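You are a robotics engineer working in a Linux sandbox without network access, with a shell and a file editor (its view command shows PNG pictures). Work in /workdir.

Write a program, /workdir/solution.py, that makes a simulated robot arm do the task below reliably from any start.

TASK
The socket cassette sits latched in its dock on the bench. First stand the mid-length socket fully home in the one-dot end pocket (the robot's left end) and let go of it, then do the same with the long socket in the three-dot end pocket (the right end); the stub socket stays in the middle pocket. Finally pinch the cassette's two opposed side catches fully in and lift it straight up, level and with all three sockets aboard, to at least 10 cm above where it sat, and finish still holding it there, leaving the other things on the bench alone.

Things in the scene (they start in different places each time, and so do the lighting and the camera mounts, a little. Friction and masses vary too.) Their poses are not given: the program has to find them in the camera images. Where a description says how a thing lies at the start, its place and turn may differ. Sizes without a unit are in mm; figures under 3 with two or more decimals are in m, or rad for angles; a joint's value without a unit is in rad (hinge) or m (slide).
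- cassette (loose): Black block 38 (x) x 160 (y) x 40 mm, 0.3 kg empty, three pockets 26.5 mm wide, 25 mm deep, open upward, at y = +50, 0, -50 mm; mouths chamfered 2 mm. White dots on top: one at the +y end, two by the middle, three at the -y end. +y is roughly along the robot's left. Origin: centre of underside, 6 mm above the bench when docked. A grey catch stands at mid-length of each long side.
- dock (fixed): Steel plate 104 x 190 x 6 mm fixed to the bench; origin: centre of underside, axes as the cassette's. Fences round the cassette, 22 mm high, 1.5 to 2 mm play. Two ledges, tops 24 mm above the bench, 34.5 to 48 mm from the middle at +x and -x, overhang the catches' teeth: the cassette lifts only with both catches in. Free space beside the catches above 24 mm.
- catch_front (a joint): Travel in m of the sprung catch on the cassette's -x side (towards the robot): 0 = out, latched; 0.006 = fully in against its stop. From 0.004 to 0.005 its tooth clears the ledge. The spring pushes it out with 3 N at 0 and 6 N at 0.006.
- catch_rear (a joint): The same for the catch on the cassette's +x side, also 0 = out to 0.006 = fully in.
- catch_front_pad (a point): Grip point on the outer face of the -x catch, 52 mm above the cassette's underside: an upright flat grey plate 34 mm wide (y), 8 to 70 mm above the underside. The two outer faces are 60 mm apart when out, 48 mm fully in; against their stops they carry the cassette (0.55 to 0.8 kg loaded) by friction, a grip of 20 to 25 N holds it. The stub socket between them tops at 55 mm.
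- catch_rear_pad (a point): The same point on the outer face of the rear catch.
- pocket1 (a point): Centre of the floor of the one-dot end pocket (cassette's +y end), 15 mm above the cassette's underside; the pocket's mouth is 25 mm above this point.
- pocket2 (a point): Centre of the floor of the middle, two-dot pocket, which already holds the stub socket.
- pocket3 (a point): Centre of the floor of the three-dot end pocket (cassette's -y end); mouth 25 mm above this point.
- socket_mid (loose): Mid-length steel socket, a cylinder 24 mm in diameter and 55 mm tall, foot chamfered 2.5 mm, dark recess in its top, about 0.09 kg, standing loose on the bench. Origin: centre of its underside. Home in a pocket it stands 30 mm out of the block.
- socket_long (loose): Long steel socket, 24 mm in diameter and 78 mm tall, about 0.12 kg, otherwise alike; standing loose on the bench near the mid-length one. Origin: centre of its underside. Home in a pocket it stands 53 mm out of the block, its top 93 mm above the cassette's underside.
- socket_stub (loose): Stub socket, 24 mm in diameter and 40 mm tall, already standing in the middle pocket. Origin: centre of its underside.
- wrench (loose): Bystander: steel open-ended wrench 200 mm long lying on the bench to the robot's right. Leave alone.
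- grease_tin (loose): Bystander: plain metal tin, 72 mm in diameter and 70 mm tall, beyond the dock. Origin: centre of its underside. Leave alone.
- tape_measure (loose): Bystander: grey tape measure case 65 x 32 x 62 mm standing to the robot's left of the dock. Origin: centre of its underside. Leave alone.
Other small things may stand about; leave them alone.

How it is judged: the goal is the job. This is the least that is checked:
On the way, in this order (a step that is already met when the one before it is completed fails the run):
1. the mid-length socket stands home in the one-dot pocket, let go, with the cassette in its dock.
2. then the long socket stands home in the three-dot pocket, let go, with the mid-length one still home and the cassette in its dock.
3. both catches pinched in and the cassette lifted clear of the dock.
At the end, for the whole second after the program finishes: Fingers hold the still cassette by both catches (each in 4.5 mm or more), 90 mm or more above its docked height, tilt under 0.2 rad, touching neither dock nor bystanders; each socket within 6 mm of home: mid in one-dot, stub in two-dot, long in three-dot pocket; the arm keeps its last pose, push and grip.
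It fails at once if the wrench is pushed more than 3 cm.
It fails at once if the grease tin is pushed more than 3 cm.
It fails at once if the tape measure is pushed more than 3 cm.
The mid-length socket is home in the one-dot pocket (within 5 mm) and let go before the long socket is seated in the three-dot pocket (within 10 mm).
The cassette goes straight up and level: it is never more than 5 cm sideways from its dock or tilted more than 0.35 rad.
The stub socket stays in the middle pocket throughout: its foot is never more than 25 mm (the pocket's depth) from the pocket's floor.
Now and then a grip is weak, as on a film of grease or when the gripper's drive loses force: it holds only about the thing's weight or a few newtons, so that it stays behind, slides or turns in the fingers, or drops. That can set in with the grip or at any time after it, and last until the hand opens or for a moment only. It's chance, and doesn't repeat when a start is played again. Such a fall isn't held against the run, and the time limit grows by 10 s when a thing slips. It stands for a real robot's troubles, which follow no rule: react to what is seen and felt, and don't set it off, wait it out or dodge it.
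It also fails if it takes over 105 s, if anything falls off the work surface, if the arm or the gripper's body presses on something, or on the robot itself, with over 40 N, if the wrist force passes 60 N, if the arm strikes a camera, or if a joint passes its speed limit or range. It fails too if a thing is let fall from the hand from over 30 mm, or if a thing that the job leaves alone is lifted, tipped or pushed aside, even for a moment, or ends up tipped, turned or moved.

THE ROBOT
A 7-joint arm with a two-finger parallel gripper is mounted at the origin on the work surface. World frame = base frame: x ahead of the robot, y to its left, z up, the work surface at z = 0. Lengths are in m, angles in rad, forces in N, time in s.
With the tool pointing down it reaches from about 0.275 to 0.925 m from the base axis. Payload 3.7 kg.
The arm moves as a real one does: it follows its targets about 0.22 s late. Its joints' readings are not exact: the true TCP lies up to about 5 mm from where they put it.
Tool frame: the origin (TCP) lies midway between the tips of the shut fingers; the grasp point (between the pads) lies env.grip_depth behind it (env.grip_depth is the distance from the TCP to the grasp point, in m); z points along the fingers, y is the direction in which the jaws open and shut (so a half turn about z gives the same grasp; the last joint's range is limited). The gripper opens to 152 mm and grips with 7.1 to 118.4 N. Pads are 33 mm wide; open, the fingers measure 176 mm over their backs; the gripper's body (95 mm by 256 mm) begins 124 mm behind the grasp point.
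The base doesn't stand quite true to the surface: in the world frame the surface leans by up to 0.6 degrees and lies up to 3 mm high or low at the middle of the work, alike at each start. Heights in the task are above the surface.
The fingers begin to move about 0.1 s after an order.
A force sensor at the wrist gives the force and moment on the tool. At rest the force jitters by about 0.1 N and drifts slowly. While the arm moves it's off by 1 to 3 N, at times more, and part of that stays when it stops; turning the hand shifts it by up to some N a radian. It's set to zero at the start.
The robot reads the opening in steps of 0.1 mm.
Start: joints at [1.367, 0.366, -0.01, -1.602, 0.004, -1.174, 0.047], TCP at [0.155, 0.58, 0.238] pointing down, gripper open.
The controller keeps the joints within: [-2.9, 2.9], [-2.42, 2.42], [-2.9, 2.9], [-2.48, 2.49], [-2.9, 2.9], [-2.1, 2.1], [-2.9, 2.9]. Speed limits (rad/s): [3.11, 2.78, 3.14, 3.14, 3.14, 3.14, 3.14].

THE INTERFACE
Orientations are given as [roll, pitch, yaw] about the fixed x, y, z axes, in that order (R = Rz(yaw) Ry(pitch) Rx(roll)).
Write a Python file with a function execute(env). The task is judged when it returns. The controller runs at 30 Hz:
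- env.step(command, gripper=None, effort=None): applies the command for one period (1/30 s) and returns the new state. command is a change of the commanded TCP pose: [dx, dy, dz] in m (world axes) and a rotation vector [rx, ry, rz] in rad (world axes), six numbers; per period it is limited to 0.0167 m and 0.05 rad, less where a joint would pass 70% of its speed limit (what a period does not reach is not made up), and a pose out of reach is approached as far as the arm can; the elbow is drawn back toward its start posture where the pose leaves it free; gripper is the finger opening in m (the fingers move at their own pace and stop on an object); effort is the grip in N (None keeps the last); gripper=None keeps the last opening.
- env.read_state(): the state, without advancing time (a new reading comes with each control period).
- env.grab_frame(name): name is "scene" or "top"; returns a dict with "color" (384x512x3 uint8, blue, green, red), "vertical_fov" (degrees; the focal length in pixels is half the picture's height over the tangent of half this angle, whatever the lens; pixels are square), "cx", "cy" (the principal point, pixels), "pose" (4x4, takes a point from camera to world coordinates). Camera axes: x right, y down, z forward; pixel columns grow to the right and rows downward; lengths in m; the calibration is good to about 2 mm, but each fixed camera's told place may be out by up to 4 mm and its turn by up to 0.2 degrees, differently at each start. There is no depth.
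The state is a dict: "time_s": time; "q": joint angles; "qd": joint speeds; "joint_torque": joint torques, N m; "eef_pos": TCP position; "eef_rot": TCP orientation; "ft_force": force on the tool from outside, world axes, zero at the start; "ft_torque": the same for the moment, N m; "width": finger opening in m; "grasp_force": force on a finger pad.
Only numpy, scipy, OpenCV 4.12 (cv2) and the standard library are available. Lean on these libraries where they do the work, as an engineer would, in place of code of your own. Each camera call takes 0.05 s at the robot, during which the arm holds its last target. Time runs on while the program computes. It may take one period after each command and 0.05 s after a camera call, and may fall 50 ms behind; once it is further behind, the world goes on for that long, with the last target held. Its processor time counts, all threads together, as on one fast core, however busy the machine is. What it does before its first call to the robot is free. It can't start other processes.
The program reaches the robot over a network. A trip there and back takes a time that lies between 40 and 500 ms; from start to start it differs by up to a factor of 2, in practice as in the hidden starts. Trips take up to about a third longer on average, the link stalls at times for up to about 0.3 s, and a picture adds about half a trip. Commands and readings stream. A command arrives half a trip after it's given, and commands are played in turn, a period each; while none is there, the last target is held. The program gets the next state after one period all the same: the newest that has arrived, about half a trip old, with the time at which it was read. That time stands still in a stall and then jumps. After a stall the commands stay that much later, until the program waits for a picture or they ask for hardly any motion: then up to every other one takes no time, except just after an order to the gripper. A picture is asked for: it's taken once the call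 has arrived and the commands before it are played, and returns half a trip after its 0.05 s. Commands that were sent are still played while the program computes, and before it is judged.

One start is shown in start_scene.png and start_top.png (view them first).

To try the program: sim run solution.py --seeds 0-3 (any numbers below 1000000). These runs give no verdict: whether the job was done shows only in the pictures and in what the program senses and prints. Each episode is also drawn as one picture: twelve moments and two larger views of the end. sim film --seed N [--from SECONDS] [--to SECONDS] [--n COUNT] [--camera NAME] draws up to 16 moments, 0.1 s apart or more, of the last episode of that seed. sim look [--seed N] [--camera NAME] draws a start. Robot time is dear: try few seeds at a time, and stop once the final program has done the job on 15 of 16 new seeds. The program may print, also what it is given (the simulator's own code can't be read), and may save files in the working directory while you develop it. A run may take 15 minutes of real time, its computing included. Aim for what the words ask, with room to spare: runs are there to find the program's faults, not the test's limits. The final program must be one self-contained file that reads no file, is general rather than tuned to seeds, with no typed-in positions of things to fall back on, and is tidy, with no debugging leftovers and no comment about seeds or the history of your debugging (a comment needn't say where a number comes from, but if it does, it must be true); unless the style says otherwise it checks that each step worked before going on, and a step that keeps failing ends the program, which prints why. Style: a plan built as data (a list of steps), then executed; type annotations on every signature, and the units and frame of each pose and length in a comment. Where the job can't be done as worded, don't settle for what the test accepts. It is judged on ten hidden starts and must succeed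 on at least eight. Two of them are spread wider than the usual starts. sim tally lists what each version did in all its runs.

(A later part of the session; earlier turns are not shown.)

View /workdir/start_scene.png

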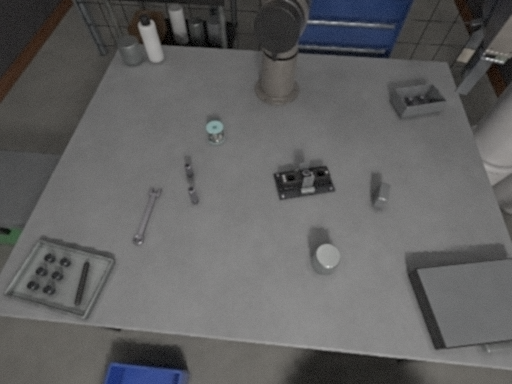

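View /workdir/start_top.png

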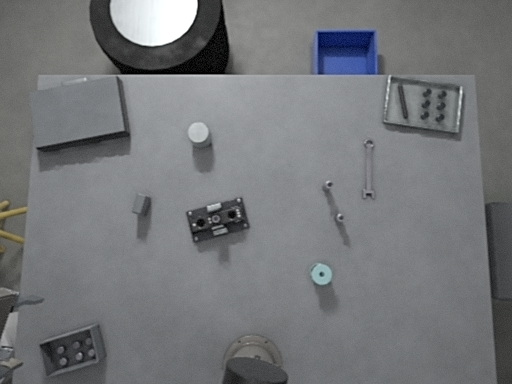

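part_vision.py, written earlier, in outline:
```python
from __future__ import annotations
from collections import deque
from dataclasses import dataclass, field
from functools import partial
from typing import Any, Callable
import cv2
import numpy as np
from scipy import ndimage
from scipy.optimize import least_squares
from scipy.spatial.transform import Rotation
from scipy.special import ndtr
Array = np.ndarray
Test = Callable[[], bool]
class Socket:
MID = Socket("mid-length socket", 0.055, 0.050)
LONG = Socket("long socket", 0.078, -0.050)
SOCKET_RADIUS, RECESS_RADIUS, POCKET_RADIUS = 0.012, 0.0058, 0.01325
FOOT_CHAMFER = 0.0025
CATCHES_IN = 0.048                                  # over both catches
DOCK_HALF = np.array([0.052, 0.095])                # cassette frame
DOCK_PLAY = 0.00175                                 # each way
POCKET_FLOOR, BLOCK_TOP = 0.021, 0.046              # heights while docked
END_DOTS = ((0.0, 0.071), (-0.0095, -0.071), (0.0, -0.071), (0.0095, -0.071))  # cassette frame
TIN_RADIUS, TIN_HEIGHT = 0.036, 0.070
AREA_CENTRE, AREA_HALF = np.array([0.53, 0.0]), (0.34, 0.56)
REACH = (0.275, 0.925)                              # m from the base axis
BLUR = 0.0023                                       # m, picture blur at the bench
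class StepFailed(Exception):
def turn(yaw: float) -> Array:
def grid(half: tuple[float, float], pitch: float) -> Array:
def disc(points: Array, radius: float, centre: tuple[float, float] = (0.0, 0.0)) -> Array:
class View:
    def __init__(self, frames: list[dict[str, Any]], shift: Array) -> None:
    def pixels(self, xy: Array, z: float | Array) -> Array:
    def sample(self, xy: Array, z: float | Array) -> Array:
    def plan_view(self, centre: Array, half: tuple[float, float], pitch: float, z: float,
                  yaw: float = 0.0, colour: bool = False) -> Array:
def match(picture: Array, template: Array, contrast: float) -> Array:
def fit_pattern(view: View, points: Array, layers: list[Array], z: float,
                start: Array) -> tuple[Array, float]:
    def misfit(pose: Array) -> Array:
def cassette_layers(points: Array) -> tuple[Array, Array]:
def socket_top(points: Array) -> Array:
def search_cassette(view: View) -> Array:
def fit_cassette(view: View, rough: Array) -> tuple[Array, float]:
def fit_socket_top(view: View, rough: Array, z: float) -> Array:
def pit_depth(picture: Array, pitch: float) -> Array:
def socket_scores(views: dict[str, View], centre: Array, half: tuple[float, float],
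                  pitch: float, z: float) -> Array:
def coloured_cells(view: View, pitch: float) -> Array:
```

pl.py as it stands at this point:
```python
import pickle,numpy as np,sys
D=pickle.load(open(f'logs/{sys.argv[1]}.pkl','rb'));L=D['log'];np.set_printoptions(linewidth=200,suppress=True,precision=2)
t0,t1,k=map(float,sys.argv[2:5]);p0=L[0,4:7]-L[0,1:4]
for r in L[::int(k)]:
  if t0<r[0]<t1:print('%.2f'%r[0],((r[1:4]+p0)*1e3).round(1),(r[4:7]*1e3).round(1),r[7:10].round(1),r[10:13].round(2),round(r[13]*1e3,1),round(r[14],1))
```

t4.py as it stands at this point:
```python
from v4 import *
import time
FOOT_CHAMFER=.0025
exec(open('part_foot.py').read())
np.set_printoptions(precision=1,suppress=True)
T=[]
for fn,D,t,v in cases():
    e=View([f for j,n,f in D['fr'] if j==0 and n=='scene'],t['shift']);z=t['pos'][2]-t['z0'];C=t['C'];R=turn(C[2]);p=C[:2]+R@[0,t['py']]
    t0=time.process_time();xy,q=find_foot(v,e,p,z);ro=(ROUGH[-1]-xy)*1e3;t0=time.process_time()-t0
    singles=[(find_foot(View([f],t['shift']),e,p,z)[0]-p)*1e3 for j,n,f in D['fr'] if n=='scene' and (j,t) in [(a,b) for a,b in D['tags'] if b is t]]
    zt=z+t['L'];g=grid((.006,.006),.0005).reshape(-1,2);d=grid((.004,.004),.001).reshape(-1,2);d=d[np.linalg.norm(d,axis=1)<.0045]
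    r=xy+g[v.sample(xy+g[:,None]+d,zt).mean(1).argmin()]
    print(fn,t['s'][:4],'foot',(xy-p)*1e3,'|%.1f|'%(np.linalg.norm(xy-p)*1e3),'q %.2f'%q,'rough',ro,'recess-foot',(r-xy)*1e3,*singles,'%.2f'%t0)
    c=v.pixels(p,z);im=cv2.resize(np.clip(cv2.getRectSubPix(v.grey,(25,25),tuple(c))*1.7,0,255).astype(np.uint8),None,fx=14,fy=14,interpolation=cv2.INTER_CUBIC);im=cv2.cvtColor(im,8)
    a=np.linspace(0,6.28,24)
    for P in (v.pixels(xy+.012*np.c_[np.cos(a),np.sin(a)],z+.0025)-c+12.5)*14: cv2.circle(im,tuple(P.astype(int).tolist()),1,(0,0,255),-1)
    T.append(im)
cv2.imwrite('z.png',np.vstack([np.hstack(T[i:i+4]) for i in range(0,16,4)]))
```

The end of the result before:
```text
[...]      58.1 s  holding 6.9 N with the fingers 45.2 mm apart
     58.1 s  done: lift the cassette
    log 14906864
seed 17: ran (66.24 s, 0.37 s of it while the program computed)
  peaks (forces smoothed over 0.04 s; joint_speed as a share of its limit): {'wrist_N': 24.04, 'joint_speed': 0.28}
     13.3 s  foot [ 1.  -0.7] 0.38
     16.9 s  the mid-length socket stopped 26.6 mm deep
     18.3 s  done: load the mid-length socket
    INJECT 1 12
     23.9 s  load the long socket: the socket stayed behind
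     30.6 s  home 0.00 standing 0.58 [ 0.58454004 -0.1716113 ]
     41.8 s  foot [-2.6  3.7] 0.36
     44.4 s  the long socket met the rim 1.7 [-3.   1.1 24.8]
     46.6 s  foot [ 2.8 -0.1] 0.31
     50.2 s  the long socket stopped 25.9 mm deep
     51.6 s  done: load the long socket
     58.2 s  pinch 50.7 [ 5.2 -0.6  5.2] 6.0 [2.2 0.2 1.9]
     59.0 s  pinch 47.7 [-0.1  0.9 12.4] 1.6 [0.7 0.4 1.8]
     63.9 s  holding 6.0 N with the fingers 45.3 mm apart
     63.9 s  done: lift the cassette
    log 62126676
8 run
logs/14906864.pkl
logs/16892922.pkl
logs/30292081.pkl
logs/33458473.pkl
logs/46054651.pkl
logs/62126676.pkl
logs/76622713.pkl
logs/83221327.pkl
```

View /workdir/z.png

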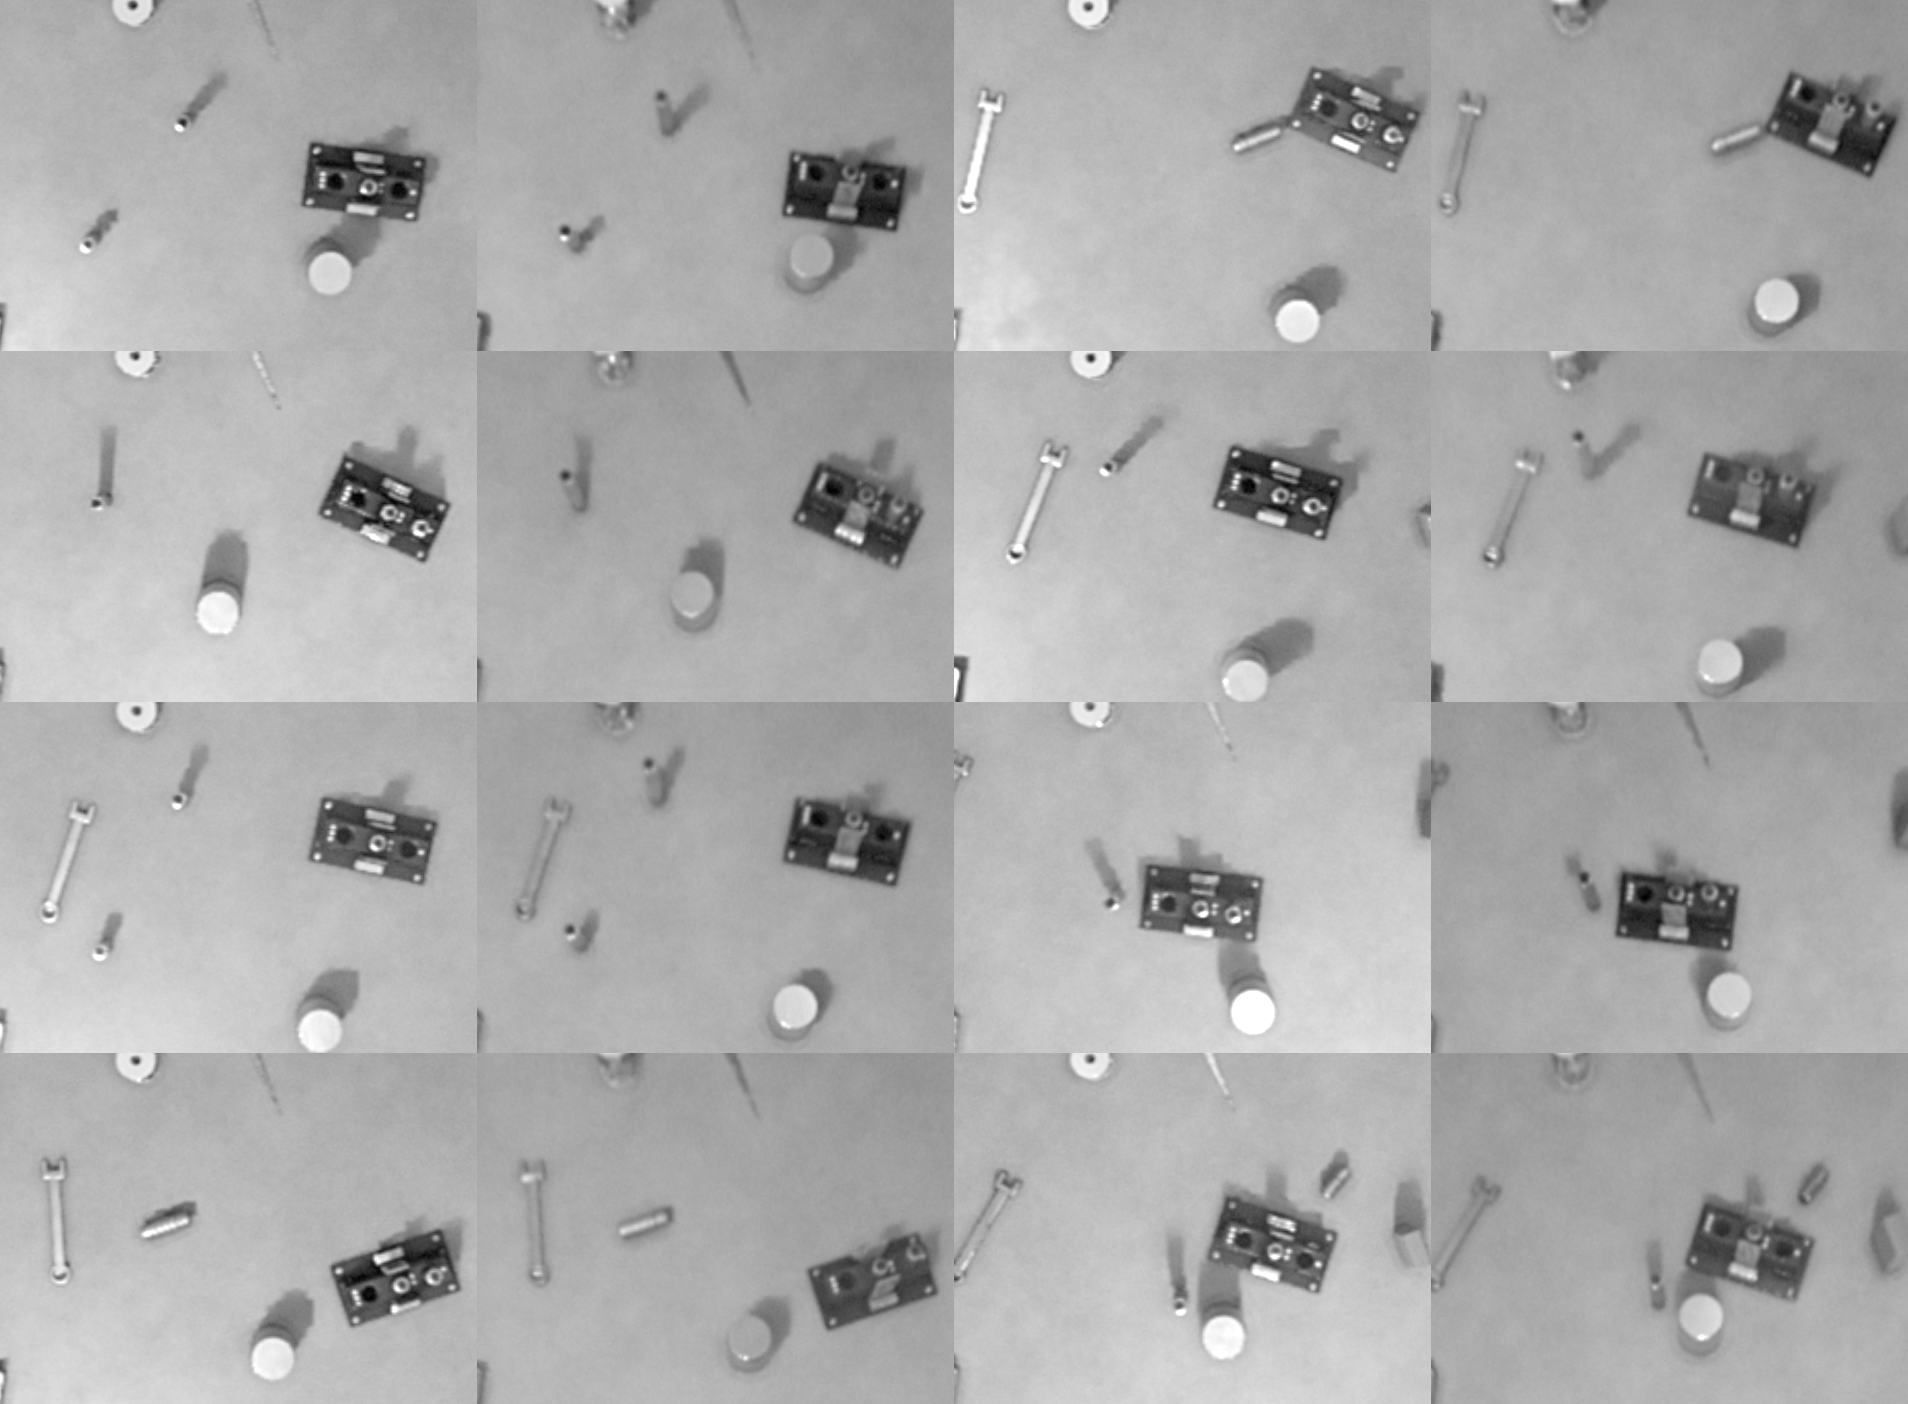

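```bash
cd /workdir; mkdir -p lying; cp logs/16892922.pkl logs/76622713.pkl logs/83221327.pkl logs/46054651.pkl lying/; cp -r logs logs_a
(cat dev.py; echo "SALT=1;WHEN=(42,80)"; cat part_inj.py) > inj.py; rm logs/*; sim run inj.py --seeds 20-27 | grep "seed.*ran\|home\|INJ\|log\|load the.*:"; cp logs/* lying/
cat > part_lying.py <<'E'


def find_lying(views: dict[str, View], before: dict[str, View], socket: Socket,
               cassette: Array) -> tuple[Array, float, float]:
    """A fallen socket: world xy (m) of its middle, heading from its top to its foot, and a score."""
    pitch, z, half = 0.002, SOCKET_RADIUS, socket.length / 2
    cells = AREA_CENTRE + grid(AREA_HALF, pitch)
    edges = []
    for name, view in views.items():
        now, then = (v.plan_view(AREA_CENTRE, AREA_HALF, pitch, z) for v in (view, before[name]))
        slope, old = (np.hypot(*np.gradient(cv2.GaussianBlur(p, (0, 0), 1))) for p in (now, then))
        edges.append(np.clip(slope - cv2.dilate(old, np.ones((3, 3))), 0, 3) / 3)
    novelty = np.sqrt(np.prod([cv2.blur(e, (15, 15)) for e in edges], axis=0))
    novelty[on_dock(cells, cassette)] = 0
    xy = cells.reshape(-1, 2)[novelty.argmax()]

    pitch, area = 0.001, (0.085, 0.05)
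    cells = grid(area, pitch)
    u, v = np.abs(grid((half + 0.004, 0.016), pitch)).transpose(2, 0, 1)
    sides = ((u < half - 0.003) & (np.abs(v - SOCKET_RADIUS) < 0.0015)).astype(np.float32)
    ends = ((np.abs(u - half) < 0.0015) & (v < SOCKET_RADIUS - 0.003)).astype(np.float32)
    shaft = ((u < half - 0.006) & (v < SOCKET_RADIUS)).astype(np.float32)
    found = []
    for heading in np.radians(np.arange(0, 180, 4)):
        score = 0
        for view in views.values():
            picture = cv2.GaussianBlur(view.plan_view(xy, area, pitch, z, heading), (0, 0), 1.2)
            along, across = np.sqrt(np.abs(np.gradient(picture)))
            score = score + (cv2.filter2D(across, -1, sides / sides.sum() + shaft / shaft.sum())
                             + cv2.filter2D(along, -1, ends / ends.sum() - 1.5 * shaft / shaft.sum()))
        score[np.linalg.norm(cells, axis=-1) > 0.04] = 0
        found.append((score.max(), heading, *(xy + turn(heading) @ cells.reshape(-1, 2)[score.argmax()])))
    score, heading, *xy = max(found)
    return np.array(xy), heading, (float(novelty.max()),score)
E
cat > t5.py <<'E'
from part_vision import *
import pickle,glob,time
exec(open('part_lying.py').read())
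T=[]
for fn in sorted(glob.glob('lying/*.pkl')):
    D=pickle.load(open(fn,'rb'));idx=sorted({j for j,n,f in D['fr'] if n=='top'})
    get=lambda i,sh:{m:View([f for j,n,f in D['fr'] if j==i and n==m][:2],sh[m]) for m in('top','scene')}
    B=get(0,dict(top=np.zeros(2),scene=np.zeros(2)));r=search_cassette(B['top']);F={n:fit_cassette(v,r)[0] for n,v in B.items()};C=np.mean(list(F.values()),0)
    sh={n:F[n][:2]-C[:2] for n in F};B=get(0,sh);V=get(idx[-1],sh)
    hs={s:socket_scores(V,C[:2]+turn(C[2])@[0,s.pocket_y],(.024,.024),.0015,POCKET_FLOOR+s.length)[13:-13,13:-13].max() for s in(MID,LONG)}
    s=LONG if hs[MID]>.2 else MID
    t=time.process_time();xy,h,sc=find_lying(V,B,s,C);print(fn,s.name[:4],np.round(list(hs.values()),2),xy.round(3),round(np.degrees(h)),np.round(sc,2),round(time.process_time()-t,2))
    row=[]
    for v in V.values():
        im=cv2.cvtColor(np.clip(v.plan_view(xy,(.06,.035),.0003,.012,h)*1.4,0,255).astype(np.uint8),8);a=int(s.length/2/.0003)
        for i in(-a,a):
            for j in(-40,40):cv2.circle(im,(117+j,200+i),2,(0,0,255),-1)
        e=turn(h).T@(v.eye[:2]-xy)/np.linalg.norm(v.eye-np.r_[xy,0]);cv2.putText(im,'%.2f'%e[0],(5,20),0,.6,(0,0,255),1)
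        row.append(im)
    T.append(np.hstack(row))
T+= [T[0]*0]*(-len(T)%4)
cv2.imwrite('z.png',np.vstack([np.hstack(T[i:i+4]) for i in range(0,len(T),4)]))
E
OPENBLAS_NUM_THREADS=1 python3 t5.py
```

View /workdir/z.png

```text
seed 20: ran (22.04 s, 0.31 s of it while the program computed)
    INJECT 0 79
     14.2 s  load the mid-length socket: the socket fell out of the fingers
     19.7 s  home 0.00 standing 0.09 [ 0.65033289 -0.37081108]
     19.7 s  giving up, could not load the mid-length socket: the mid-length socket is not standing anywhere
    log 53274134
seed 21: ran (18.46 s, 0.36 s of it while the program computed)
    INJECT 0 68
     11.1 s  load the mid-length socket: the socket fell out of the fingers
     16.4 s  home 0.00 standing 0.12 [ 0.43462403 -0.42510862]
     16.4 s  giving up, could not load the mid-length socket: the mid-length socket is not standing anywhere
    log 85727247
seed 22: ran (20.41 s, 0.42 s of it while the program computed)
    INJECT 0 61
     11.8 s  load the mid-length socket: the socket fell out of the fingers
     18.1 s  home 0.00 standing 0.21 [ 0.79209087 -0.41747815]
     18.1 s  giving up, could not load the mid-length socket: the mid-length socket is not standing anywhere
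    log 23235917
seed 23: ran (18.12 s, 0.33 s of it while the program computed)
    INJECT 0 67
     10.8 s  load the mid-length socket: the socket fell out of the fingers
     16.1 s  home 0.00 standing 0.15 [0.67270041 0.14317975]
     16.1 s  giving up, could not load the mid-length socket: the mid-length socket is not standing anywhere
    log 30643862
seed 24: ran (35.71 s, 0.33 s of it while the program computed)
    INJECT 1 60
     27.3 s  load the long socket: the socket fell out of the fingers
     33.3 s  home 0.00 standing 0.00 [ 0.18931497 -0.55937748]
     33.3 s  giving up, could not load the long socket: the long socket is not standing anywhere
    log 93565540
seed 25: ran (20.73 s, 0.38 s of it while the program computed)
    INJECT 0 55
     12.8 s  load the mid-length socket: the socket fell out of the fingers
     18.4 s  home 0.00 standing 0.11 [ 0.44619089 -0.28855818]
     18.4 s  giving up, could not load the mid-length socket: the mid-length socket is not standing anywhere
    log 29843684
seed 26: ran (16.97 s, 0.38 s of it while the program computed)
    INJECT 0 57
     10.3 s  load the mid-length socket: the socket fell out of the fingers
     15.0 s  home 0.06 standing 0.07 [ 0.51563387 -0.39221165]
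     15.0 s  giving up, could not load the mid-length socket: the mid-length socket is not standing anywhere
    log 33029687
seed 27: ran (33.58 s, 0.33 s of it while the program computed)
    INJECT 1 50
     26.3 s  load the long socket: the socket fell out of the fingers
     31.5 s  home 0.00 standing 0.05 [ 0.49469073 -0.37373977]
     31.5 s  giving up, could not load the long socket: the long socket is not standing anywhere
    log 51564319
lying/16892922.pkl long [0.75 0.  ] [0.487 0.053] 112 [0.94 9.71] 0.74
lying/23235917.pkl mid- [0. 0.] [ 0.592 -0.129] 140 [ 0.95 13.99] 0.55
lying/29843684.pkl mid- [0. 0.] [0.636 0.183] 88 [0.66 7.35] 0.46
lying/30643862.pkl mid- [0. 0.] [0.676 0.17 ] 52 [ 0.96 10.9 ] 0.45
lying/33029687.pkl mid- [0.06 0.  ] [ 0.469 -0.002] 96 [0.2  6.79] 0.57
lying/46054651.pkl mid- [0. 0.] [0.563 0.013] 108 [0.94 8.88] 0.6
lying/51564319.pkl long [0.77 0.  ] [ 0.745 -0.254] 40 [0.95 7.98] 0.58
lying/53274134.pkl mid- [0. 0.] [0.575 0.349] 48 [ 0.97 14.1 ] 0.45
lying/76622713.pkl long [0.55 0.09] [ 0.541 -0.168] 108 [0.94 9.83] 0.59
lying/83221327.pkl mid- [0. 0.] [0.478 0.186] 140 [0.91 7.61] 0.51
lying/85727247.pkl mid- [0. 0.] [ 0.793 -0.164] 60 [0.86 6.22] 0.45
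lying/93565540.pkl long [0.6 0. ] [ 0.508 -0.02 ] 8 [0.62 5.64] 0.53
```

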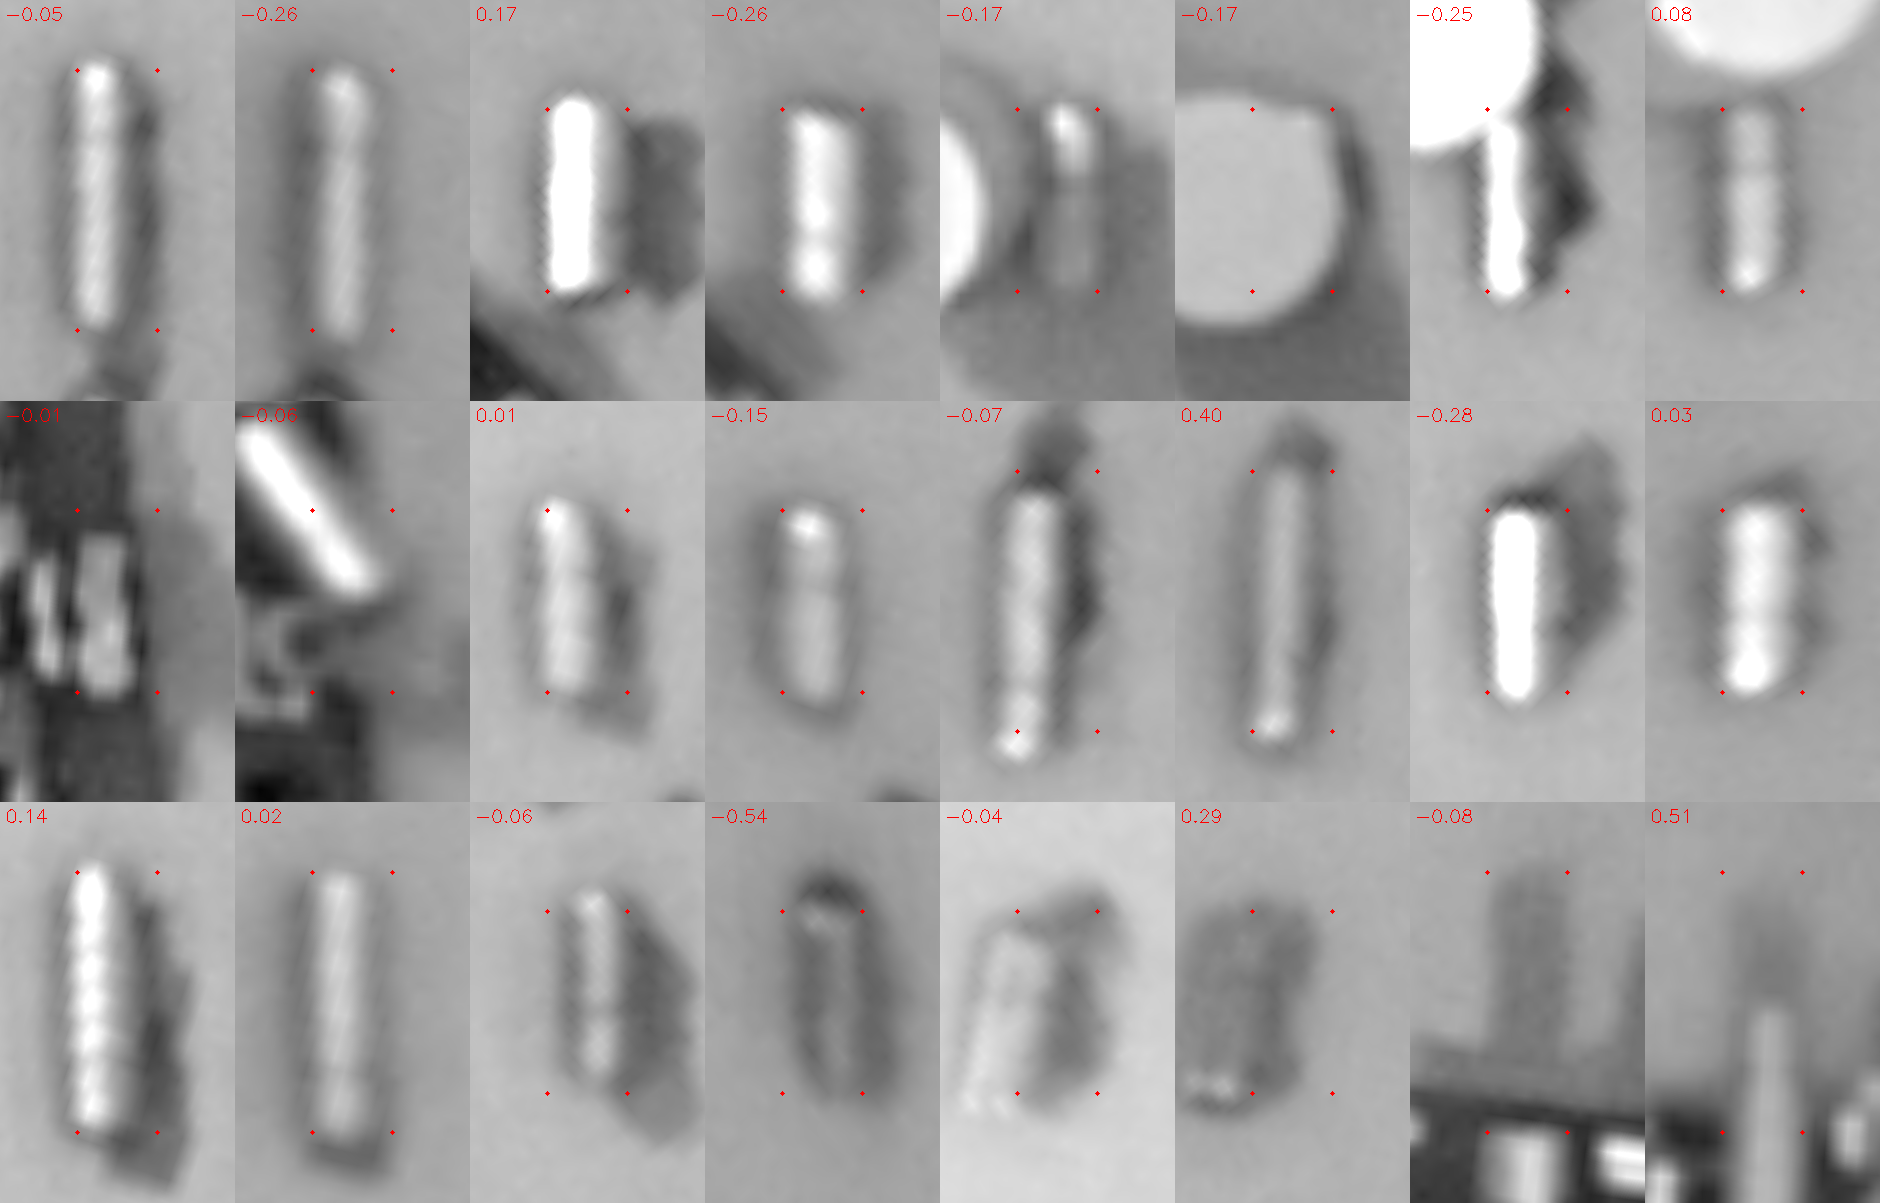

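```bash
cd /workdir; cat > v6.py <<'E'
import sys,pickle,glob
exec(open('part_vision.py').read()+open('part_foot.py').read())
np.set_printoptions(precision=1,suppress=True)
T=[]
for fn in sorted(glob.glob(sys.argv[1]+'/*.pkl')):
    D=pickle.load(open(fn,'rb'));L=D['log']
    get=lambda i,m,sh:View([f for j,n,f in D['fr'] if j==i and n==m][:2],sh)
    B={m:get(0,m,np.zeros(2)) for m in('top','scene')};r=search_cassette(B['top']);F={n:fit_cassette(v,r)[0] for n,v in B.items()};C=np.mean(list(F.values()),0);sh=F['scene'][:2]-C[:2];e=get(0,'scene',sh)
    for i in sorted({j for j,n,f in D['fr']}-{j for j,n,f in D['fr'] if n=='top'}):
        if abs(L[i-1,13]-.024)>.003:continue
        pos=L[i-1,4:7];s=MID if ((pos[:2]-C[:2])@turn(C[2]))[1]>0 else LONG;p=C[:2]+turn(C[2])@[0,s.pocket_y];z=BLOCK_TOP+.015;v=get(i,'scene',sh)
        xy,q=find_foot(v,e,p,z)
        c=v.pixels(p,z+.01);im=cv2.resize(np.clip(cv2.getRectSubPix(v.grey,(29,29),tuple(c))*1.7,0,255).astype(np.uint8),None,fx=10,fy=10,interpolation=cv2.INTER_CUBIC);im=cv2.cvtColor(im,8)
        a=np.linspace(0,6.28,24)
        for P in (v.pixels(xy+.012*np.c_[np.cos(a),np.sin(a)],z+.0025)-c+14.5)*10: cv2.circle(im,tuple(P.astype(int).tolist()),1,(0,0,255),-1)
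        cv2.putText(im,fn[-12:-8]+' %.0fs '%L[i-1,0]+str((xy-p)*1e3),(3,15),0,.5,(0,0,255),1);T.append(im)
T+=[T[0]*0]*(-len(T)%6)
cv2.imwrite('z.png',np.vstack([np.hstack(T[i:i+6]) for i in range(0,len(T),6)]))
E
python3 v6.py logs_a; cp logs_a/62126676.pkl logs/; python3 pl.py 62126676 40.5 44.5 3;  python3 pl.py 62126676 35 38.5 4
```

View /workdir/z.png

```text
40.58 [590.2 -84.9 121.7] [590.1 -84.9 125.5] [-0.6 -0.3 -2.2] [-0.04  0.    0.  ] 23.9 9.9
40.67 [590.2 -84.9 121.7] [590.3 -84.7 123.6] [ 0.2  0.4 -1.4] [-0.04 -0.01 -0.  ] 23.9 9.9
40.77 [590.2 -84.9 121.7] [590.4 -84.6 123.1] [ 0.3  0.4 -1.1] [-0.04 -0.01  0.01] 23.9 9.9
41.92 [590.3 -85.  121.2] [590.1 -84.4 122.2] [ 0.4  0.1 -1.4] [-0.04 -0.01  0.01] 23.9 9.9
42.03 [590.6 -85.5 119.5] [590.3 -84.5 122.3] [ 0.5  0.2 -1.4] [-0.04  0.01  0.  ] 23.9 9.9
42.12 [591.  -86.  117.6] [590.3 -84.5 122.4] [ 0.3  0.2 -1.1] [-0.04 -0.    0.02] 23.9 9.9
42.22 [591.4 -86.5 115.7] [590.4 -84.5 122.4] [ 0.4  0.2 -1.1] [-0.03 -0.01  0.01] 23.9 9.9
42.30 [591.7 -87.  113.8] [590.4 -84.8 122.5] [ 0.8  0.2 -1.2] [-0.02 -0.    0.  ] 23.9 9.9
42.42 [592.1 -87.5 111.9] [590.3 -84.8 121.4] [ 0.7  0.7 -0.9] [-0.02  0.02  0.01] 23.9 9.9
42.52 [592.5 -88.  110.2] [590.9 -85.  119.6] [ 0.5  0.6 -1. ] [-0.04  0.01  0.01] 23.9 9.9
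42.63 [592.5 -88.1 109.6] [591.3 -85.5 117.7] [ 0.8  0.8 -1.3] [-0.04  0.01  0.01] 23.9 9.9
42.73 [592.5 -88.1 108.7] [591.7 -86.  116.1] [ 0.2  0.1 -1.2] [-0.03 -0.01  0.02] 23.9 9.9
42.83 [592.5 -88.1 107.5] [592.2 -86.5 114.4] [ 0.4 -0.  -1.5] [-0.04 -0.01 -0.  ] 23.9 9.9
42.93 [592.5 -88.1 106.4] [592.7 -87.1 112.5] [ 0.5 -0.2 -0.9] [-0.05 -0.    0.01] 23.9 9.9
43.02 [592.5 -88.1 105.2] [592.8 -87.4 111.4] [ 0.8 -0.1 -1.1] [-0.05  0.01  0.01] 23.9 9.9
43.12 [592.5 -88.1 104. ] [593.  -87.6 110.4] [ 0.3  0.2 -1.1] [-0.04  0.    0.01] 23.9 9.9
43.23 [592.5 -88.1 102.8] [593.4 -87.7 109.6] [ 0.1 -0.2 -1.1] [-0.04  0.01  0.01] 23.9 9.9
43.33 [592.5 -88.1 101.6] [593.8 -87.7 108.7] [ 0.4 -0.3 -1.1] [-0.04  0.01  0.01] 23.9 9.9
43.43 [592.5 -88.1 100.5] [594.2 -87.8 107.6] [ 0.3 -0.1 -1. ] [-0.04 -0.    0.02] 23.9 9.9
43.52 [592.5 -88.1  99.3] [594.6 -87.8 106.7] [ 0.2 -0.1 -1.1] [-0.03  0.01  0.02] 23.9 9.9
43.62 [592.5 -88.1  98.7] [595.1 -87.9 105.8] [-0.  -0.2 -1.2] [-0.02 -0.    0.03] 23.9 9.9
43.72 [592.5 -88.1  97.5] [595.3 -88.  105. ] [-0.8  0.1  6.9] [-0.    0.29  0.01] 23.9 10.0
43.83 [592.5 -88.1  97.5] [595.6 -88.4 104.5] [-2.1  0.6 18.2] [0.18 0.65 0.03] 24.0 10.2
43.92 [592.5 -88.1  97.5] [595.9 -88.6 104.1] [-2.7  1.  23.3] [0.24 0.79 0.02] 24.0 10.3
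44.02 [592.5 -88.1  97.5] [596.3 -88.6 103.5] [-2.6  1.1 21.8] [0.32 0.69 0.02] 24.0 10.3
44.12 [592.5 -88.1  97.5] [596.7 -88.5 102.8] [-2.4  1.2 21.7] [0.39 0.65 0.03] 24.0 10.3
44.23 [592.5 -88.1  97.5] [596.8 -88.4 102.2] [-2.5  1.  22.7] [0.44 0.72 0.02] 24.0 10.3
44.33 [592.5 -88.1  97.5] [596.7 -88.4 101.9] [-2.9  1.4 23.6] [0.47 0.75 0.03] 24.0 10.3
44.42 [592.5 -88.1  97.9] [596.6 -88.4 101.8] [-2.8  1.2 23.3] [0.45 0.79 0.03] 24.0 10.3
35.08 [ 584.5 -171.6   60. ] [ 584.8 -171.2   68.5] [-0.3 -0.1  0.8] [-0.03  0.    0.01] 56.0 0.0
35.23 [ 584.5 -171.6   60. ] [ 584.5 -171.1   62.6] [ 0.3 -0.5 -0.2] [-0.04  0.01  0.02] 56.0 0.0
35.37 [ 584.5 -171.6   60. ] [ 584.4 -171.1   60.6] [-0.  -0.1  0.2] [-0.03 -0.01  0.02] 56.0 0.0
35.50 [ 584.5 -171.6   60. ] [ 584.  -171.1   59.1] [0.  0.  0.3] [-0.02 -0.01  0.02] 56.0 0.0
35.63 [ 584.5 -171.6   60. ] [ 583.5 -171.    57.7] [ 0.6 -0.5  0.4] [-0.03 -0.01  0.01] 56.0 0.0
35.77 [ 584.5 -171.6   60. ] [ 583.1 -171.    56.8] [ 0.4 -0.5 -0.4] [-0.01 -0.01  0.02] 56.0 0.0
35.89 [ 584.5 -171.6   60. ] [ 583.8 -171.1   58.4] [-0.1  0.1  0.4] [-0.02 -0.02  0.01] 56.0 0.0
36.03 [ 584.5 -171.6   60. ] [ 584.5 -171.2   60. ] [ 0.1 -0.4  0.2] [-0.02 -0.02  0.01] 56.0 0.0
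36.17 [ 584.5 -171.6   60. ] [ 584.7 -171.2   60.6] [ 0.2 -0.4 -0.1] [-0.02 -0.01  0.02] 56.0 0.0
36.30 [ 584.5 -171.6   60. ] [ 584.7 -171.2   60.6] [ 0.3 -0.3  0. ] [-0.02 -0.01  0.01] 53.9 0.0
36.41 [ 584.5 -171.6   60. ] [ 584.7 -171.2   60.7] [ 0.3 -0.5 -0.1] [-0.03 -0.01  0.01] 48.8 0.0
36.57 [ 584.5 -171.6   60. ] [ 584.7 -171.2   60.7] [ 0.2 -0.3  0.1] [-0.01 -0.03  0.02] 40.9 0.0
36.71 [ 584.5 -171.6   60. ] [ 584.7 -171.2   60.7] [ 0.2 -0.5 -0.1] [-0.03  0.01  0.01] 33.8 0.0
36.83 [ 584.5 -171.6   60. ] [ 584.8 -171.1   60.7] [0.2 0.  0.3] [ 0.01 -0.07  0.02] 27.9 0.1
36.97 [ 584.5 -171.6   60. ] [ 584.7 -171.1   60.7] [-0.2  0.   0.2] [ 0.01 -0.05  0.01] 23.9 9.9
37.10 [ 584.5 -171.6   60. ] [ 584.5 -171.1   60.7] [ 0.1 -0.4  0.3] [ 0.01 -0.08  0.02] 23.9 9.9
37.23 [ 584.5 -171.6   62.9] [ 584.8 -171.3   60.7] [ 0.1 -0.2  0.4] [-0.05  0.03  0.01] 23.9 9.9
37.37 [ 584.5 -171.6   73.3] [ 584.7 -171.2   60.7] [ 0.3 -0.2  0.2] [-0.05  0.03  0.02] 23.9 9.9
37.51 [ 584.5 -171.6   91. ] [ 584.7 -171.2   60.7] [ 0.1 -0.3  0.1] [-0.06  0.03  0.01] 23.9 9.9
37.63 [ 584.5 -171.6  110. ] [ 585.1 -171.2   61.4] [ 0.6 -0.1 -1.5] [ 0.   -0.02 -0.  ] 23.9 9.9
37.75 [ 584.5 -171.6  129.1] [ 585.4 -171.5   64.8] [ 1.2 -0.3 -2.2] [-0.08 -0.12  0.01] 23.9 9.9
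37.90 [ 584.5 -171.6  146.7] [ 579.8 -170.    76.2] [-1.7 -0.2 -2.7] [0.03 0.13 0.01] 23.9 9.9
38.03 [ 584.5 -171.6  157.1] [ 582.7 -170.7   94.8] [ 0.1 -0.2 -1.6] [-0.05 -0.04  0.02] 23.9 9.9
38.17 [ 584.6 -171.3  160. ] [ 584.3 -171.   114.5] [ 0.5 -0.3 -1.6] [-0.03 -0.02  0.01] 23.9 9.9
38.29 [ 584.8 -167.6  160. ] [ 584.8 -171.1  132. ] [ 1.2 -0.8  0. ] [-0.02  0.    0.02] 23.9 9.9
38.43 [ 585.3 -159.6  160. ] [ 585.2 -171.2  148.3] [-0.   0.2 -0.9] [-0.03 -0.    0.02] 23.9 9.9
```

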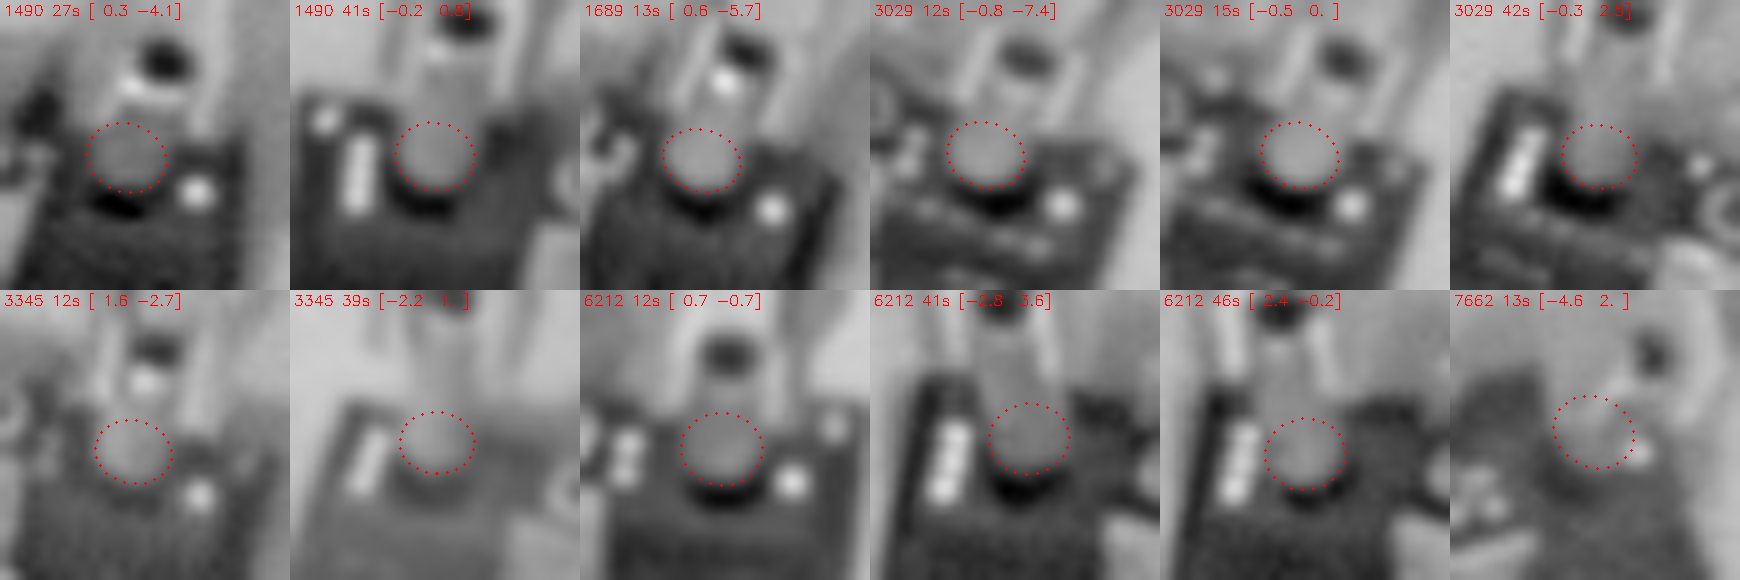

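```bash
cd /workdir; cat > lean.py <<'E'
import pickle,glob,numpy as np,sys
A=[];b=[]
for fn in sum([glob.glob(d+'/*.pkl') for d in sys.argv[1:]],[]):
    L=pickle.load(open(fn,'rb'))['log'];h=(abs(L[:,13]-.024)<.001)&(L[:,14]>8)
    e=np.flatnonzero(np.diff(h.astype(int)))
    for i,j in zip(e[::2],e[1::2]):
        if j-i<150:continue
        g=L[i+10,4:7];k=[k for k in range(i+90,j) if L[k,9]>3]
        if not k:continue
        p=L[k[0],4:7];d=p[2]-g[2]-.021
        q=L[:,18:];t=np.flatnonzero(np.diff(L[i:j,0])>.5);dq=np.abs(q[i+t[0]]-q[i+t[0]-7]).max()/(7/30)
        print(fn[-12:],(p-g)[:2].round(2),round(d*1e3,1),'drift %.3f'%dq)
        if abs(d)<.008:A.append([*(p-g)[:2],1]);b.append(d)
x=np.linalg.lstsq(A,b,rcond=None)[0];print(x,np.std(np.array(A)@x-b));x=np.linalg.lstsq(np.array(A)[:,:2],b,rcond=None)[0];print(x,np.std(np.array(A)[:,:2]@x-b))
E
python3 lean.py logs_a logs
```

```text
14906864.pkl [-0.08  0.49] -4.2 drift 0.022
14906864.pkl [0.09 0.24] -2.1 drift 0.028
76622713.pkl [0.07 0.51] -4.3 drift 0.028
30292081.pkl [0.17 0.55] -4.9 drift 0.027
30292081.pkl [-0.    0.41] -3.7 drift 0.027
16892922.pkl [0.   0.45] -3.7 drift 0.030
33458473.pkl [-0.02  0.28] -2.3 drift 0.014
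33458473.pkl [0.03 0.22] -2.0 drift 0.031
62126676.pkl [0.12 0.18] -1.7 drift 0.020
62126676.pkl [0.01 0.08] 23.3 drift 0.039
93565540.pkl [0.07 0.24] -2.0 drift 0.027
51564319.pkl [-0.14  0.32] -2.7 drift 0.038
62126676.pkl [0.12 0.18] -1.7 drift 0.020
62126676.pkl [0.01 0.08] 23.3 drift 0.039
[-5.12528853e-04 -8.47118510e-03 -5.90401605e-05] 9.682574642077822e-05
[-0.00057484 -0.00861858] 9.871799446678728e-05
```

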